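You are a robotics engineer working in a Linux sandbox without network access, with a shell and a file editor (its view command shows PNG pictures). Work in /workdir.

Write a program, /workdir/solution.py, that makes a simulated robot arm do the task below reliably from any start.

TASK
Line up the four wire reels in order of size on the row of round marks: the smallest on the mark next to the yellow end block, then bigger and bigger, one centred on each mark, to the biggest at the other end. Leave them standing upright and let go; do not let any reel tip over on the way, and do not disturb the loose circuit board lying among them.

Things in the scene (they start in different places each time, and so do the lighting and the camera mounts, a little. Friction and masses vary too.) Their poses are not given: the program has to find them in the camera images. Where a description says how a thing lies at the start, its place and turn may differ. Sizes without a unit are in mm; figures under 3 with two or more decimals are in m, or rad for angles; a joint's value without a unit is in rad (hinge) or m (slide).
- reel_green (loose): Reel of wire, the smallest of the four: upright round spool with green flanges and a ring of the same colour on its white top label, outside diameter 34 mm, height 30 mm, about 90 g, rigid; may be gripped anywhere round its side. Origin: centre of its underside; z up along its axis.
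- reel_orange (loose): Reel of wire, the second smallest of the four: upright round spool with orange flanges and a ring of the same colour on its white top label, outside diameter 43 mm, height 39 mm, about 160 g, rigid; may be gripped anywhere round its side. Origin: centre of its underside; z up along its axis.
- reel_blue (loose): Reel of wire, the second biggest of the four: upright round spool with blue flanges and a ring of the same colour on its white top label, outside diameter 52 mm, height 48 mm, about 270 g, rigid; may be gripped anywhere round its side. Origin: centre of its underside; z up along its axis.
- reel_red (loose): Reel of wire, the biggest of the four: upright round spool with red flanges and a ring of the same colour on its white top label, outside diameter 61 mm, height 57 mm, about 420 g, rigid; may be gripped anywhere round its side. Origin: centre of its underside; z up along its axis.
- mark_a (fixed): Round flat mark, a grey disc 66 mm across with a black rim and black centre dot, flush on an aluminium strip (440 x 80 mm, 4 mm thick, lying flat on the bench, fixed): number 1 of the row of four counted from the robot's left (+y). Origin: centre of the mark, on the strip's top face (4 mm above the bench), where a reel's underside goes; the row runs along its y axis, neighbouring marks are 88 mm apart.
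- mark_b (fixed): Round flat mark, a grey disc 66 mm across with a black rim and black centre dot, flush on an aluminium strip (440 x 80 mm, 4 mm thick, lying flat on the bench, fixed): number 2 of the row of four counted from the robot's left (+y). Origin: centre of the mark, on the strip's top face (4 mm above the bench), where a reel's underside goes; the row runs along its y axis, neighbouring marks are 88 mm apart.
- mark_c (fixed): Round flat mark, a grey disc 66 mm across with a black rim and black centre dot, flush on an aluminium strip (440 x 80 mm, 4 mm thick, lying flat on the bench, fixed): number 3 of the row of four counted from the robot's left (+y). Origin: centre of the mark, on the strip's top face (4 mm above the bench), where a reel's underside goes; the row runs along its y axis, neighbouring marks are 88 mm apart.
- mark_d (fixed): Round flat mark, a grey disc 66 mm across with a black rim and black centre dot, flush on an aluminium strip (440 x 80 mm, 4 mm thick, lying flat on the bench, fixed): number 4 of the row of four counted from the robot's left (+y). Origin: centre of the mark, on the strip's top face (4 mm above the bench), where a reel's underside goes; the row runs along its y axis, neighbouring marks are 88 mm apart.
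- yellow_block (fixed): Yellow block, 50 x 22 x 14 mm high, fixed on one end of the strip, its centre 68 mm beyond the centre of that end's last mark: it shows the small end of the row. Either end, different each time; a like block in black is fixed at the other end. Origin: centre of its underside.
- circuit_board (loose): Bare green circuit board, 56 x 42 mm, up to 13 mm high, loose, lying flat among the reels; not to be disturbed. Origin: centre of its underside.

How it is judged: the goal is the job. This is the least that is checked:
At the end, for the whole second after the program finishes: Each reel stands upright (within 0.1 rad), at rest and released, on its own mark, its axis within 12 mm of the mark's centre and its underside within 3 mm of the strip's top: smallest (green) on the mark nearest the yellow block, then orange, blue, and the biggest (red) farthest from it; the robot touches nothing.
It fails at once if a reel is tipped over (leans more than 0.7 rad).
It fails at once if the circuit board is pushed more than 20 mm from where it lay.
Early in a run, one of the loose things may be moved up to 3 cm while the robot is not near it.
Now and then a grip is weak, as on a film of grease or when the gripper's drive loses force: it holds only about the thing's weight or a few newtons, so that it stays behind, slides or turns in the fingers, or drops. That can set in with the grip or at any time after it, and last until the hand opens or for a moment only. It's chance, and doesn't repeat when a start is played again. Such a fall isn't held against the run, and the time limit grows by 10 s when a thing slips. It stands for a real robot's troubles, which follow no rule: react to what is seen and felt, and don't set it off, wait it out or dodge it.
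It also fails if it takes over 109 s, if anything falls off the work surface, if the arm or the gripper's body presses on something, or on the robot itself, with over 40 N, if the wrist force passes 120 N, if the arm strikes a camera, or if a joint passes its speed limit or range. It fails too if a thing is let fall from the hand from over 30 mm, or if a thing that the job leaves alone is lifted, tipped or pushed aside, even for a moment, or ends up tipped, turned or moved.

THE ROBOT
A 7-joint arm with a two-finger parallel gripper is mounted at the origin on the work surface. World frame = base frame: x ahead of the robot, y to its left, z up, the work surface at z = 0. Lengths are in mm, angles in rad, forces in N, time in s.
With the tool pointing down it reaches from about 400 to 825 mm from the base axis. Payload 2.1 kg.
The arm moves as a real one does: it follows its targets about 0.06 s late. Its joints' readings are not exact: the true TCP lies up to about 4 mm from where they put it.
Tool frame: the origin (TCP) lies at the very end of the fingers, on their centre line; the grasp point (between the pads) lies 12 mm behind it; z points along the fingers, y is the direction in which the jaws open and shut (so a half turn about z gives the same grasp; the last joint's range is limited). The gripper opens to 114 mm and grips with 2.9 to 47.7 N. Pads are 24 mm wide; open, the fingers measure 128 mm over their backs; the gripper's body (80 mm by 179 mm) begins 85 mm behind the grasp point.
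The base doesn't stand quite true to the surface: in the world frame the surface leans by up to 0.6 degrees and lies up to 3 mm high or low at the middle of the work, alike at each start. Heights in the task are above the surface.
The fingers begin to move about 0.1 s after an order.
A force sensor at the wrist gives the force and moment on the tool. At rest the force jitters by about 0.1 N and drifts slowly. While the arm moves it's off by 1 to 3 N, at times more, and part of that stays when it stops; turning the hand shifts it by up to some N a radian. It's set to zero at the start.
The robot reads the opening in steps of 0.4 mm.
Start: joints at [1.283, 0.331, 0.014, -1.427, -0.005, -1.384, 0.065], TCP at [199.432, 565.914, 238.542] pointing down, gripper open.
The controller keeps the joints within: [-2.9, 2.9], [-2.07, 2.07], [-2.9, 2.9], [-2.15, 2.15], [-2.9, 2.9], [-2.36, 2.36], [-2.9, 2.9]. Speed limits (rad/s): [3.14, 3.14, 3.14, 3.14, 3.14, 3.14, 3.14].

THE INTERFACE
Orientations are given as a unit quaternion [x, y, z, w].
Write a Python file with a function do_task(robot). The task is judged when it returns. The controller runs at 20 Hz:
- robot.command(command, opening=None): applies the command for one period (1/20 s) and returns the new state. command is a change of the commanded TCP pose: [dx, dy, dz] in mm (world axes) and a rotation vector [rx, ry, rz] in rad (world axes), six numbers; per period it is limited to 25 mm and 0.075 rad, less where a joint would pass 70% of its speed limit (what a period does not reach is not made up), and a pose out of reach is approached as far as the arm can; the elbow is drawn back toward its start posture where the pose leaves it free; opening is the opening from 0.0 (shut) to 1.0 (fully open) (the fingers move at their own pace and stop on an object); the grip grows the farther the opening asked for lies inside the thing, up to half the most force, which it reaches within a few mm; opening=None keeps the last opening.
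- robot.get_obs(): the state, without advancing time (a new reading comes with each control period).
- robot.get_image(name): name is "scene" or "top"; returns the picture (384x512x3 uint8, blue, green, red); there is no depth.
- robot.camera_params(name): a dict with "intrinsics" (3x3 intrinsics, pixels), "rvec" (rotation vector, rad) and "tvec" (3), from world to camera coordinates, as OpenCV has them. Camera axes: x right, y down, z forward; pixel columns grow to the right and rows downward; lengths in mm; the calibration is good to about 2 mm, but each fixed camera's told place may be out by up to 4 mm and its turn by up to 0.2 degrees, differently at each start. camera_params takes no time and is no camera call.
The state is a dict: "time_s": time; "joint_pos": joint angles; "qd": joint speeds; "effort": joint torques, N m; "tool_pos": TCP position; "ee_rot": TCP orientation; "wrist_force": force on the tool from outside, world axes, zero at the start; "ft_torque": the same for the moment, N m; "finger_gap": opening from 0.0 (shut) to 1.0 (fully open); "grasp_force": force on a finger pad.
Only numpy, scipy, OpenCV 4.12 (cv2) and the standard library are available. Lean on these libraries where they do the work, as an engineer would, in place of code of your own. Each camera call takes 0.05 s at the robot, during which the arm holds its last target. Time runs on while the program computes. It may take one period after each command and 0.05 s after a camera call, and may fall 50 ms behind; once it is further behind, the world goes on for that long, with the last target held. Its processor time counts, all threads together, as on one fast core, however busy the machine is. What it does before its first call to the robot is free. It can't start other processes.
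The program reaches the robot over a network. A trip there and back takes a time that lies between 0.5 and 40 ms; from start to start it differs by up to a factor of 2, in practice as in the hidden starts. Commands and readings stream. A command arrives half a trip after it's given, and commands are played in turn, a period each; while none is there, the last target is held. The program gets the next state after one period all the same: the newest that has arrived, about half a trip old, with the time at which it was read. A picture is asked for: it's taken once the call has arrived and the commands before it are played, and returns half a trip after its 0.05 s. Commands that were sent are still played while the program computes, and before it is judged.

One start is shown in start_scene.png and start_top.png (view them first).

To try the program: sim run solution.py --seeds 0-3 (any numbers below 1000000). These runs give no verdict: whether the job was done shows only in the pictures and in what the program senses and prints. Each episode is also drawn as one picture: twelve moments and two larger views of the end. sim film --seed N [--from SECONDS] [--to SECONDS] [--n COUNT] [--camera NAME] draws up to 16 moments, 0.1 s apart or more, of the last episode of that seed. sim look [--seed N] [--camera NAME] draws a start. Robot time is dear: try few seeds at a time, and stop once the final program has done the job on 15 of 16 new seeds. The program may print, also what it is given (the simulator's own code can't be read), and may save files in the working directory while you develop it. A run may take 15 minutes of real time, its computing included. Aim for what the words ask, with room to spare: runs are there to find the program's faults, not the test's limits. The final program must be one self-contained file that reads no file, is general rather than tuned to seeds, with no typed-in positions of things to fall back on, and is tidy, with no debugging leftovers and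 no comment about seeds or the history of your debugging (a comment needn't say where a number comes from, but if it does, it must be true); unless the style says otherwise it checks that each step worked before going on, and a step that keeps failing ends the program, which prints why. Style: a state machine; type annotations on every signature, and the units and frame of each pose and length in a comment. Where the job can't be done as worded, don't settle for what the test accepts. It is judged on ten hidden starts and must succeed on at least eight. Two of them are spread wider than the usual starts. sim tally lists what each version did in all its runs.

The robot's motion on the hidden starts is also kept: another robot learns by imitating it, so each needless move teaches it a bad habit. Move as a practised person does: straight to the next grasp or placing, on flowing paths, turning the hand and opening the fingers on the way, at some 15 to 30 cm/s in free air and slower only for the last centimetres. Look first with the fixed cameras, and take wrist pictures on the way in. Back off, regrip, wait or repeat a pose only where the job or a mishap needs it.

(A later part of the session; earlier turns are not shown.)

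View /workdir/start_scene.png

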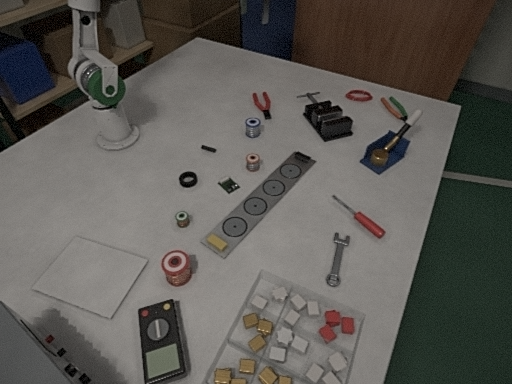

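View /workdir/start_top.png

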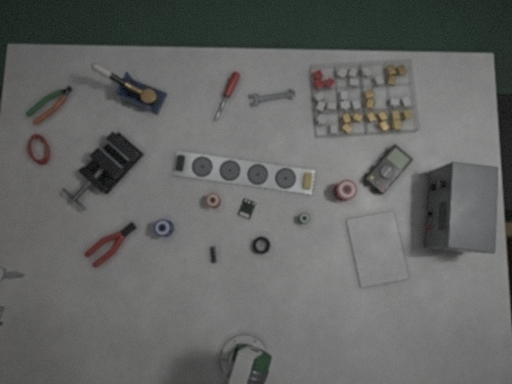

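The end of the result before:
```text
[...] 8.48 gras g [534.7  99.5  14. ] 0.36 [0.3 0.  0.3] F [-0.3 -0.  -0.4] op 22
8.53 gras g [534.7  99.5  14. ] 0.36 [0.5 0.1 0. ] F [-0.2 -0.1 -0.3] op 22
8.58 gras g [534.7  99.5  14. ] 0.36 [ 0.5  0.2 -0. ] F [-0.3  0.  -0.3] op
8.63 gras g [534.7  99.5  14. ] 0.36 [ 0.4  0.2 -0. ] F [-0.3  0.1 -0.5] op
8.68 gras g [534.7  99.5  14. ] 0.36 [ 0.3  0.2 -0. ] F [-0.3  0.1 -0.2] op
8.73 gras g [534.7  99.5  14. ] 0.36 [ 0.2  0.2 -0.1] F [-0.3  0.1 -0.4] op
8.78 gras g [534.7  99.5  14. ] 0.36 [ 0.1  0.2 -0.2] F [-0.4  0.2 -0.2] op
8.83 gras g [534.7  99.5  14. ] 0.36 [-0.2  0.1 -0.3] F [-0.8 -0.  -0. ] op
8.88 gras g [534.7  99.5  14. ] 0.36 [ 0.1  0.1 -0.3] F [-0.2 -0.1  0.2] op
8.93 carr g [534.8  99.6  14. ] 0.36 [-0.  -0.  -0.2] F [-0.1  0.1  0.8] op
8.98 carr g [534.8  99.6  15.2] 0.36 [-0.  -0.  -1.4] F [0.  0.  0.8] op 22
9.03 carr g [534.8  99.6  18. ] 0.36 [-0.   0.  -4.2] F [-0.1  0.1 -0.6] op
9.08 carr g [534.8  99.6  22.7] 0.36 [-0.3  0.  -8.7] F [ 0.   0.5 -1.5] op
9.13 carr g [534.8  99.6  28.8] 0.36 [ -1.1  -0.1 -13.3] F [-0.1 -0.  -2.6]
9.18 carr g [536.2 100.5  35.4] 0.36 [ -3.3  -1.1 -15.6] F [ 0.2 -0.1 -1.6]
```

```bash
cd /workdir; PYTHONPATH=dev python3 - <<'E'
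from ed import *
R("COLOUR_MATCH = 0.3 ","COLOUR_MATCH = 0.65 ")
B("        for thing in [self.reel, *self.others()]:\n            xy = None","        for reel in self.reels:\n            if reel.placed and self.sight",'''        for thing in [self.reel, *self.others()]:
            if thing.look is not None:
                self.follow(view, thing)
''')
R("    def find(self",'''    def follow(self, view: View, thing: Thing) -> None:
        """Update the place of a thing not yet handled, if it is seen to have moved."""
        by_scene = view.camera == "scene"
        xy = follow_look(view, thing) if by_scene else None
        if xy is None and isinstance(thing, Reel):
            xy = self.find(view, thing, TRACK_RANGE)
            if xy is not None and by_scene:
                # Its kept look no longer fits. This slanting camera alone is good to some mm only.
                xy = xy if length(xy - thing.xy) > 8.0 else thing.xy
                thing.look = look_of(view, thing, xy)
        if xy is not None and length(xy - thing.xy) > 3.0:
            thing.xy = xy

    def find(self''')
R('''    if thing.look is None:
        return None
    plan''','    plan')
W()
t=open('dev/tail.py').read()
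t=t.replace("    job.track=tr","    job.track=tr\n    inject(job)").replace("AUDIT=True","AUDIT=True\ndef inject(job): pass")
open('dev/tail.py','w').write(t)
E
cat > dev/inj.py <<'E'
MIN_REACH=470.0
def inject(job):
    # hand-eye error of 10 mm, and a stale place for the second reel
    job.arm.pose[0]-=10; job.arm.bias[0]-=10
    ap=job.approach; n=[0]
    def approach():
        n[0]+=1
        if n[0]==2:
            y=job.choose_yaws()[0]; job.reel.look=None; job.reel.xy=job.reel.xy+24*unit(y); print('  inject offset',job.reel.name)
        return ap()
    job.approach=approach
E
cat solution.py dev/tail.py dev/inj.py > dev/runi.py; sim run dev/runi.py --seeds 5-6
```

```text
seed 5: ran (22.02 s, 0.29 s of it while the program computed)
  peaks (forces smoothed over 0.04 s; joint_speed as a share of its limit): {'wrist_N': 23.96, 'joint_speed': 0.39}
  printed:
      moved orange [ 18.7 -13.9] top 5.775
      inject offset green
    7.7 s, green: the fingers met something; trying again
      seen red top [10.9 -5.1]
    12.3 s, red: stands 12 mm off its mark; trying again
      seen green scene [ 5.  -4.9]
      seen green top [ 5.7 -6.2]
    16.5 s, green: stands 8 mm off its mark; trying again
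    18.0 s, green: the fingers met something; trying again
    19.4 s, green: the fingers met something; trying again
    STOPPED green: the fingers met something, after 5 tries
      max|q| [1.3 0.7 0.2 1.9 0.1 1.4 1.3] log 518095
seed 6: ran (37.16 s, 0.24 s of it while the program computed)
  peaks (forces smoothed over 0.04 s; joint_speed as a share of its limit): {'wrist_N': 25.26, 'joint_speed': 0.25}
  printed:
      inject offset red
    7.3 s, red: the fingers met something; trying again
      seen green top [ 9.8 -0.6]
    11.4 s, green: stands 10 mm off its mark; trying again
      seen red scene [11.1 -5.1]
      seen red top [11. -6.]
    17.4 s, red: stands 13 mm off its mark; trying again
      seen orange top [-8.1 -0.6]
    20.8 s, orange: stands 8 mm off its mark; trying again
      seen orange scene [0.8 0.3]
      seen green top [-0.8  1.4]
      seen blue top [2.7 3.6]
      seen red scene [ 0.6 -0.5]
    DONE 33.675
      AUDIT [array([-0.7,  1.3]), array([-0.2,  1.1]), array([2.7, 3.7]), array([ 0.6, -1.2])] board (array([ 476.3, -221.3]), array([ 476.3, -221.3])) bias [-0.2 -2.3]
      max|q| [1.3 0.7 0.2 2.1 0.1 1.4 1.3] log 534512
seed 5 drawn, picture: /workdir/pics/film_21_5.png
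seed 6 drawn, picture: /workdir/pics/film_21_6.png
2 run
```

```bash
cd /workdir/dev; python3 pl.py -2 16.2 20 | cut -c1-120; python3 pics.py all -2
```

View /workdir/dev/m.png

```text
16.23 carr o [658.3 -96.4  18.1] -0.77 [3.6 1.5 3.5] F [ 0.2 -0.3 -2. ] op 31 gap 42.7 gf 23.8
16.27 carr o [658.3 -96.4  17. ] -0.77 [3.2 1.6 3.2] F [ 0.6 -0.1 -1.9] op 31 gap 42.7 gf 23.8
16.32 carr o [658.3 -96.4  15.9] -0.77 [2.9 1.4 3. ] F [ 0.4 -0.1 -1.8] op 31 gap 42.7 gf 23.8
16.38 carr o [658.3 -96.4  14.8] -0.77 [2.8 1.  3.5] F [0.7 0.6 3.7] op 31 gap 42.7 gf 23.8
16.43 carr o [658.3 -96.4  18.3] -0.77 [ 2.7  0.8 -0.1] F [0.8 0.4 5.9] op 31 gap 42.7 gf 23.8
16.48 rele o [658.3 -96.4  18.3] -0.77 [ 2.7  0.8 -0.1] F [ 0.8 -0.   5.8] op 61 gap 42.7 gf 23.8
16.69 rele o [658.3 -96.4  18.3] -0.77 [ 2.1  1.  -0.7] F [ 0.2 -0.1  0. ] op 61 gap 55.4 gf 0.0
16.74 rele o [658.3 -96.4  18.3] -0.77 [ 1.8  1.1 -0.7] F [ 0.2 -0.2  0.2] op 61 gap 59.2 gf 0.0
16.79 appr g [658.3 -96.4  18.5] -0.77 [ 1.7  1.3 -1.1] F [-0.1 -0.4  0.4] op 61 gap 60.3 gf 0.0
16.84 appr g [658.3 -96.4  19.7] -0.77 [ 1.6  1.5 -2.1] F [-0.1 -0.2  0.5] op 61 gap 60.7 gf 0.0
16.89 appr g [658.3 -96.4  22.5] -0.77 [ 1.7  1.7 -5.1] F [ 0.2 -0.2 -0.1] op 61 gap 61.0 gf 0.0
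16.94 appr g [658.3 -96.4  27.2] -0.77 [ 1.5  1.9 -9.3] F [ 0.6  0.  -0.3] op 61 gap 61.0 gf 0.0
16.99 appr g [658.3 -96.4  33.8] -0.77 [ -0.2   2.3 -13.6] F [0.9 0.3 0.1] op 61 gap 61.0 gf 0.0
17.04 appr g [658.3 -96.4  41.9] -0.77 [ -1.8   2.5 -17.1] F [ 0.5  0.2 -0.1] op 61 gap 61.0 gf 0.0
17.09 appr g [658.3 -96.4  50.4] -0.77 [ -2.7   2.6 -18.3] F [0.1 0.2 0.4] op 61 gap 61.0 gf 0.0
17.14 appr g [658.6 -97.6  58. ] -0.77 [ -1.5   3.7 -16.8] F [ 0.6 -1.3  0.5] op 61 gap 61.0 gf 0.0
17.19 appr g [ 659.3 -101.3   64. ] -0.77 [ -0.5   7.3 -13.4] F [ 1.  -0.4 -0.4] op 61 gap 61.0 gf 0.0
17.24 appr g [ 660.5 -107.3   68.6] -0.76 [-0.1 12.9 -9.6] F [ 1.  -0.3  0.8] op 64 gap 61.0 gf 0.0
17.29 appr g [ 662.1 -115.3   71.8] -0.74 [-0.4 19.6 -6.4] F [0.4 1.2 1.7] op 64 gap 61.0 gf 0.0
17.34 appr g [ 663.9 -124.5   73.8] -0.70 [-0.8 22.5 -3.8] F [0.2 0.  1.7] op 64 gap 61.4 gf 0.0
17.39 appr g [ 665.8 -133.9   74.7] -0.65 [-1.1 23.1 -0.8] F [-0.7  1.1  1.5] op 64 gap 63.3 gf 0.0
17.44 appr g [ 667.6 -143.1   75. ] -0.60 [-0.8 22.1  2.4] F [-0.1  0.5  1.5] op 64 gap 63.7 gf 0.0
17.49 appr g [ 669.4 -152.2   74.7] -0.55 [-0.2 20.9  4.3] F [-0.1  0.2  1.5] op 64 gap 64.0 gf 0.0
17.54 appr g [ 671.3 -161.6   73.8] -0.50 [-0.1 20.   5.6] F [-0.1 -0.1  0.9] op 64 gap 64.0 gf 0.0
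17.59 appr g [ 673.1 -170.8   71.8] -0.46 [-0.4 18.8  7.2] F [-0.3 -0.7  0.8] op 64 gap 64.0 gf 0.0
17.64 appr g [ 674.7 -178.8   68.6] -0.44 [-0.6 16.3  9.4] F [-1.1 -0.8  0.4] op 64 gap 64.0 gf 0.0
17.69 appr g [ 675.9 -184.8   64. ] -0.43 [-0.1 13.1 11.9] F [-0.3 -0.6 -0.7] op 64 gap 64.0 gf 0.0
17.74 appr g [ 676.6 -188.5   58. ] -0.43 [ 1.   8.6 14.5] F [ 0.8 -0.5 -1.2] op 64 gap 64.0 gf 0.0
17.79 appr g [ 676.9 -189.7   51.2] -0.43 [ 2.6  3.3 16.6] F [ 0.9 -0.  -0.6] op 64 gap 64.0 gf 0.0
17.84 appr g [ 676.9 -189.7   44.9] -0.43 [ 2.7 -0.9 16.7] F [-0.3 -1.  -1.1] op 64 gap 64.0 gf 0.0
17.89 appr g [ 676.9 -189.7   39.9] -0.43 [ 2.6 -3.  15.3] F [ 0.4 -1.4 -0.9] op 64 gap 64.0 gf 0.0
17.94 appr g [ 676.9 -189.7   35.9] -0.43 [ 3.1 -2.6 12.8] F [ 0.2 -1.4 -0.7] op 64 gap 64.0 gf 0.0
17.99 appr g [ 676.9 -189.7   32.2] -0.43 [ 3.7 -0.5 11.1] F [-2.3  1.5 24.1] op 64 gap 64.0 gf 16.0
18.04 appr g [ 676.9 -189.7   48.3] -0.43 [ 3.7 -0.6 -5.1] F [-5.7  1.7 21.3] op 64 gap 64.0 gf 10.3
18.09 reco g [ 676.9 -189.7   48.6] -0.43 [ 3.6 -0.6 -4.7] F [ 0.1 -0.8  3.3] op 64 gap 64.0 gf 2.0
18.14 reco g [ 676.9 -189.7   49.7] -0.43 [ 3.7  2.4 -3.6] F [0.8 3.  0.1] op 64 gap 64.0 gf 0.0
18.19 reco g [ 676.9 -189.7   52.5] -0.43 [ 2.5  2.5 -5. ] F [-0.2 -1.5  1.5] op 64 gap 64.0 gf 0.0
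18.24 reco g [ 676.9 -189.7   57.2] -0.43 [ 1.9  4.8 -9.8] F [-0.6 -1.6 -0.5] op 64 gap 64.0 gf 0.0
18.29 reco g [ 676.9 -189.7   63.7] -0.43 [  1.    5.8 -14.1] F [-0.5 -0.1 -1.3] op 64 gap 64.0 gf 0.0
18.34 reco g [ 676.9 -189.7   70.9] -0.43 [  0.6   5.8 -16.3] F [-0.6  0.7 -0.3] op 64 gap 64.0 gf 0.0
18.39 reco g [ 676.9 -189.7   77.3] -0.43 [  0.6   5.3 -15.5] F [0.1 0.4 0.5] op 64 gap 64.0 gf 0.0
18.44 reco g [ 676.9 -189.7   81.9] -0.43 [  1.2   4.3 -11.9] F [ 0.8 -0.5  0.1] op 64 gap 64.0 gf 0.0
18.49 reco g [ 676.9 -189.7   84.6] -0.43 [ 2.   3.1 -7.3] F [ 1.  -1.1  0.5] op 64 gap 64.0 gf 0.0
18.54 reco g [ 676.9 -189.7   85.8] -0.43 [ 2.6  1.9 -3.1] F [ 0.9 -0.4 -0.2] op 64 gap 64.0 gf 0.0
18.59 reco g [ 676.9 -189.7   86. ] -0.43 [ 2.8  0.7 -0.4] F [0.7 0.  0.2] op 64 gap 64.0 gf 0.0
18.82 appr g [ 676.8 -189.7   85.8] -0.43 [2.  1.2 0.7] F [ 0.1 -0.1 -0.3] op 64 gap 64.0 gf 0.0
18.87 appr g [ 676.8 -189.6   84.6] -0.43 [2.1 1.3 2. ] F [ 0.2 -0.1  0. ] op 64 gap 64.0 gf 0.0
18.92 appr g [ 676.7 -189.4   81.8] -0.43 [2.2 1.4 4.7] F [ 0.1 -0.1 -0.1] op 64 gap 64.0 gf 0.0
18.97 appr g [ 676.5 -189.1   77.1] -0.43 [2.5 1.2 9.5] F [0.1 0.  0.2] op 64 gap 64.0 gf 0.0
19.02 appr g [ 676.3 -188.8   70.6] -0.43 [ 4.1  0.6 14.9] F [0.  0.4 1. ] op 64 gap 64.0 gf 0.0
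19.07 appr g [ 676.2 -188.6   62.5] -0.43 [ 5.7  0.4 18.7] F [-0.3  0.3  1.1] op 64 gap 64.0 gf 0.0
19.12 appr g [ 676.1 -188.4   54.1] -0.43 [ 6.4  0.6 19.9] F [ 0.5  0.1 -0.2] op 64 gap 64.0 gf 0.0
19.17 appr g [ 676.1 -188.4   46.9] -0.43 [ 5.3  1.3 18. ] F [-0.6 -0.1 -0.2] op 64 gap 64.0 gf 0.0
19.22 appr g [ 676.1 -188.4   41.5] -0.43 [ 3.6  1.9 14. ] F [ 0.9 -0.4 -0.3] op 64 gap 64.0 gf 0.0
19.27 appr g [ 676.1 -188.4   37.3] -0.43 [ 1.9  2.4 10.1] F [ 1.  -0.4 -0.2] op 64 gap 64.0 gf 0.0
19.32 appr g [ 676.1 -188.4   33.5] -0.43 [ 1.3  2.5 10.3] F [-4.1  2.1 14.9] op 64 gap 64.0 gf 6.3
19.37 appr g [ 676.1 -188.4   48.8] -0.43 [ 1.6  2.6 -5.5] F [-8.3  4.3 25.4] op 64 gap 64.0 gf 12.9
19.42 reco g [ 676.1 -188.4   49.1] -0.43 [ 1.4  2.6 -5.1] F [-3.7  0.1  8.4] op 64 gap 64.0 gf 4.3
19.47 reco g [ 676.1 -188.4   50.2] -0.43 [ 1.6  3.5 -4.5] F [0.4 2.1 0.2] op 64 gap 64.0 gf 0.0
19.52 reco g [ 676.1 -188.4   53.1] -0.43 [ 0.9  2.4 -6.7] F [ 0.6  1.5 -0.3] op 64 gap 64.0 gf 0.0
19.57 reco g [ 676.1 -188.4   57.7] -0.43 [  0.2   2.4 -11.2] F [ 0.5  0.8 -0.7] op 64 gap 64.0 gf 0.0
19.62 reco g [ 676.1 -188.4   64.2] -0.43 [ -0.4   3.1 -15.2] F [ 0.2  1.  -0.9] op 64 gap 64.0 gf 0.0
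19.67 reco g [ 676.1 -188.4   71.3] -0.43 [ -0.4   3.2 -17.2] F [-0.1  1.  -1.5] op 64 gap 64.0 gf 0.0
19.72 reco g [ 676.1 -188.4   77.6] -0.43 [  0.1   2.8 -16. ] F [-0.3  0.8 -0.7] op 64 gap 64.0 gf 0.0
19.77 reco g [ 676.1 -188.4   82.1] -0.43 [  1.    2.  -12.2] F [ 0.7  1.  -0.4] op 64 gap 64.0 gf 0.0
19.82 reco g [ 676.1 -188.4   84.7] -0.43 [ 1.8  1.1 -7.5] F [ 0.5 -0.1  0.4] op 64 gap 64.0 gf 0.0
19.87 reco g [ 676.1 -188.4   85.8] -0.43 [ 2.5  1.4 -3.3] F [0.1 0.3 1.2] op 64 gap 64.0 gf 0.0
19.92 reco g [ 676.1 -188.4   86. ] -0.43 [ 2.9  1.7 -0.6] F [ 0.6 -0.4  0.3] op 64 gap 64.0 gf 0.0
```

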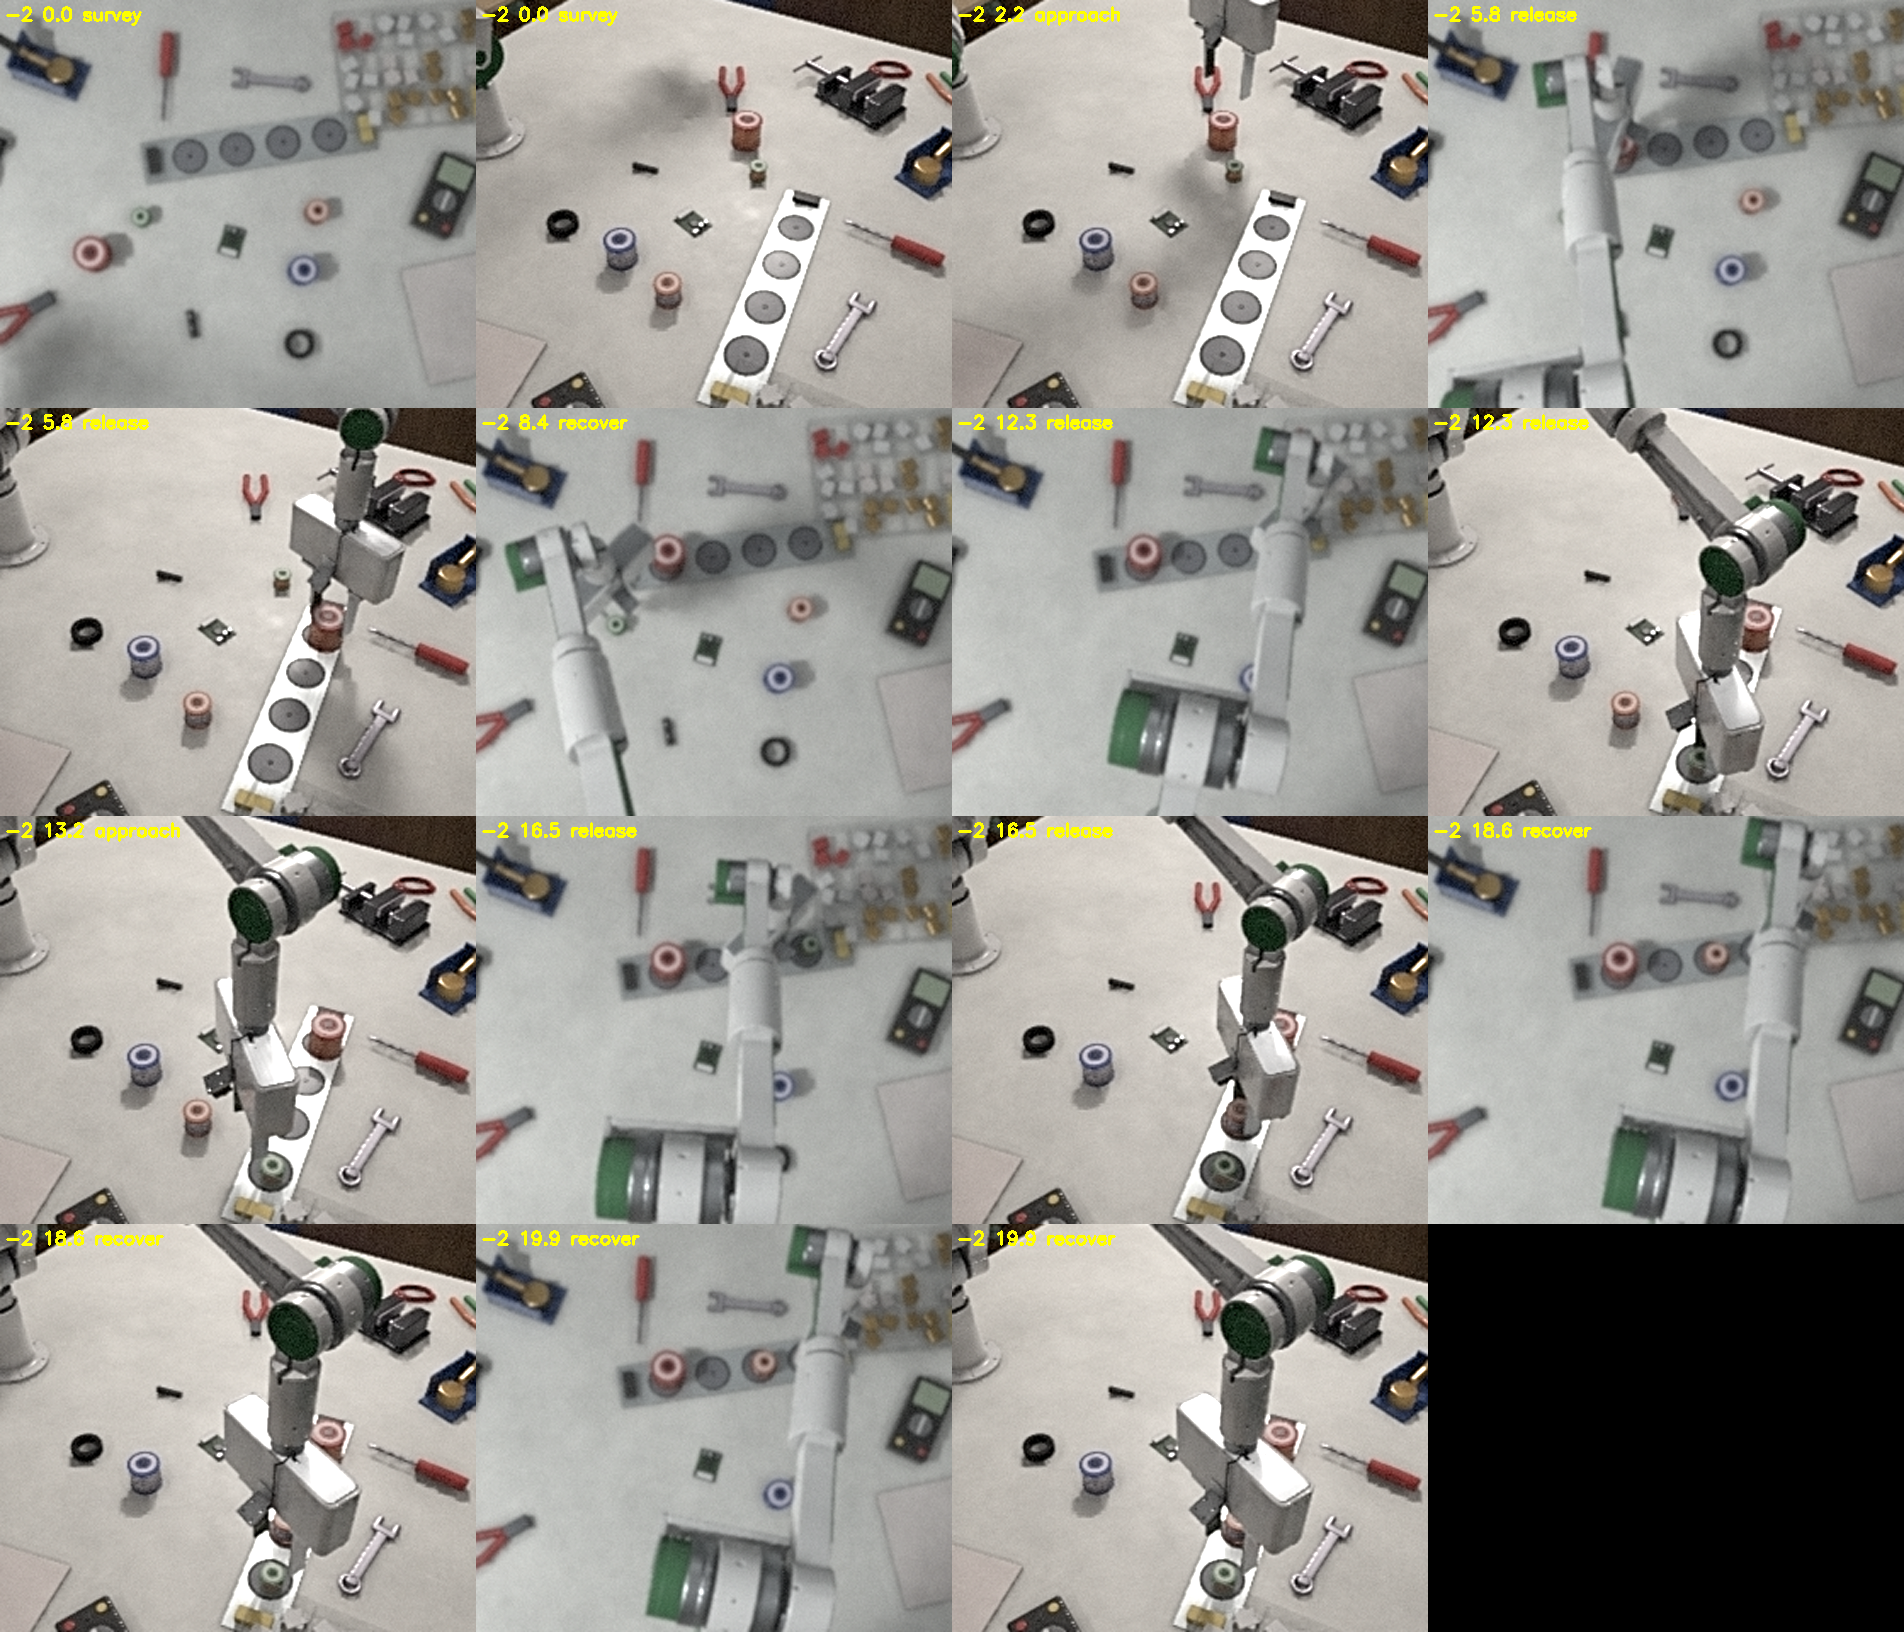

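```bash
cd /workdir/dev; cat > e.py <<'E'
from u import caps
import sys; sys.path.insert(0,'..')
from solution import *
ims=[]
for d in caps:
    V=View('top',d['top'][0],d['top_p'],np.zeros(2))
    m=find_marks(V)
    p=V.plan(np.array([650.,0]),(330,560),20,grey=True)
    g=np.log(p.image+.05)
    e=cv2.GaussianBlur(g,(0,0),1.5); 
    mag=np.hypot(cv2.Sobel(e,-1,1,0),cv2.Sobel(e,-1,0,1))/8
    ims.append(np.hstack([(mag*255/.03).clip(0,255)]))
cv2.imwrite('m.png',np.vstack([np.hstack(ims[:6]),np.hstack(ims[6:12])]).astype('u1'))
d=caps[4];o=[]
for z in (0,40):
  for c in CAMERAS:
    p=View(c,np.mean(d[c],0),d[c+'_p'],np.zeros(2)).plan(np.array([720.,-220]),130,z)
    o.append(cv2.resize((p.image-.3)*250,None,fx=3.5,fy=3.5,interpolation=cv2.INTER_CUBIC).clip(0,255))
cv2.imwrite('m2.png',np.hstack(o).astype('u1'))
E
python3 e.py
```

View /workdir/dev/m.png

View /workdir/dev/m2.png

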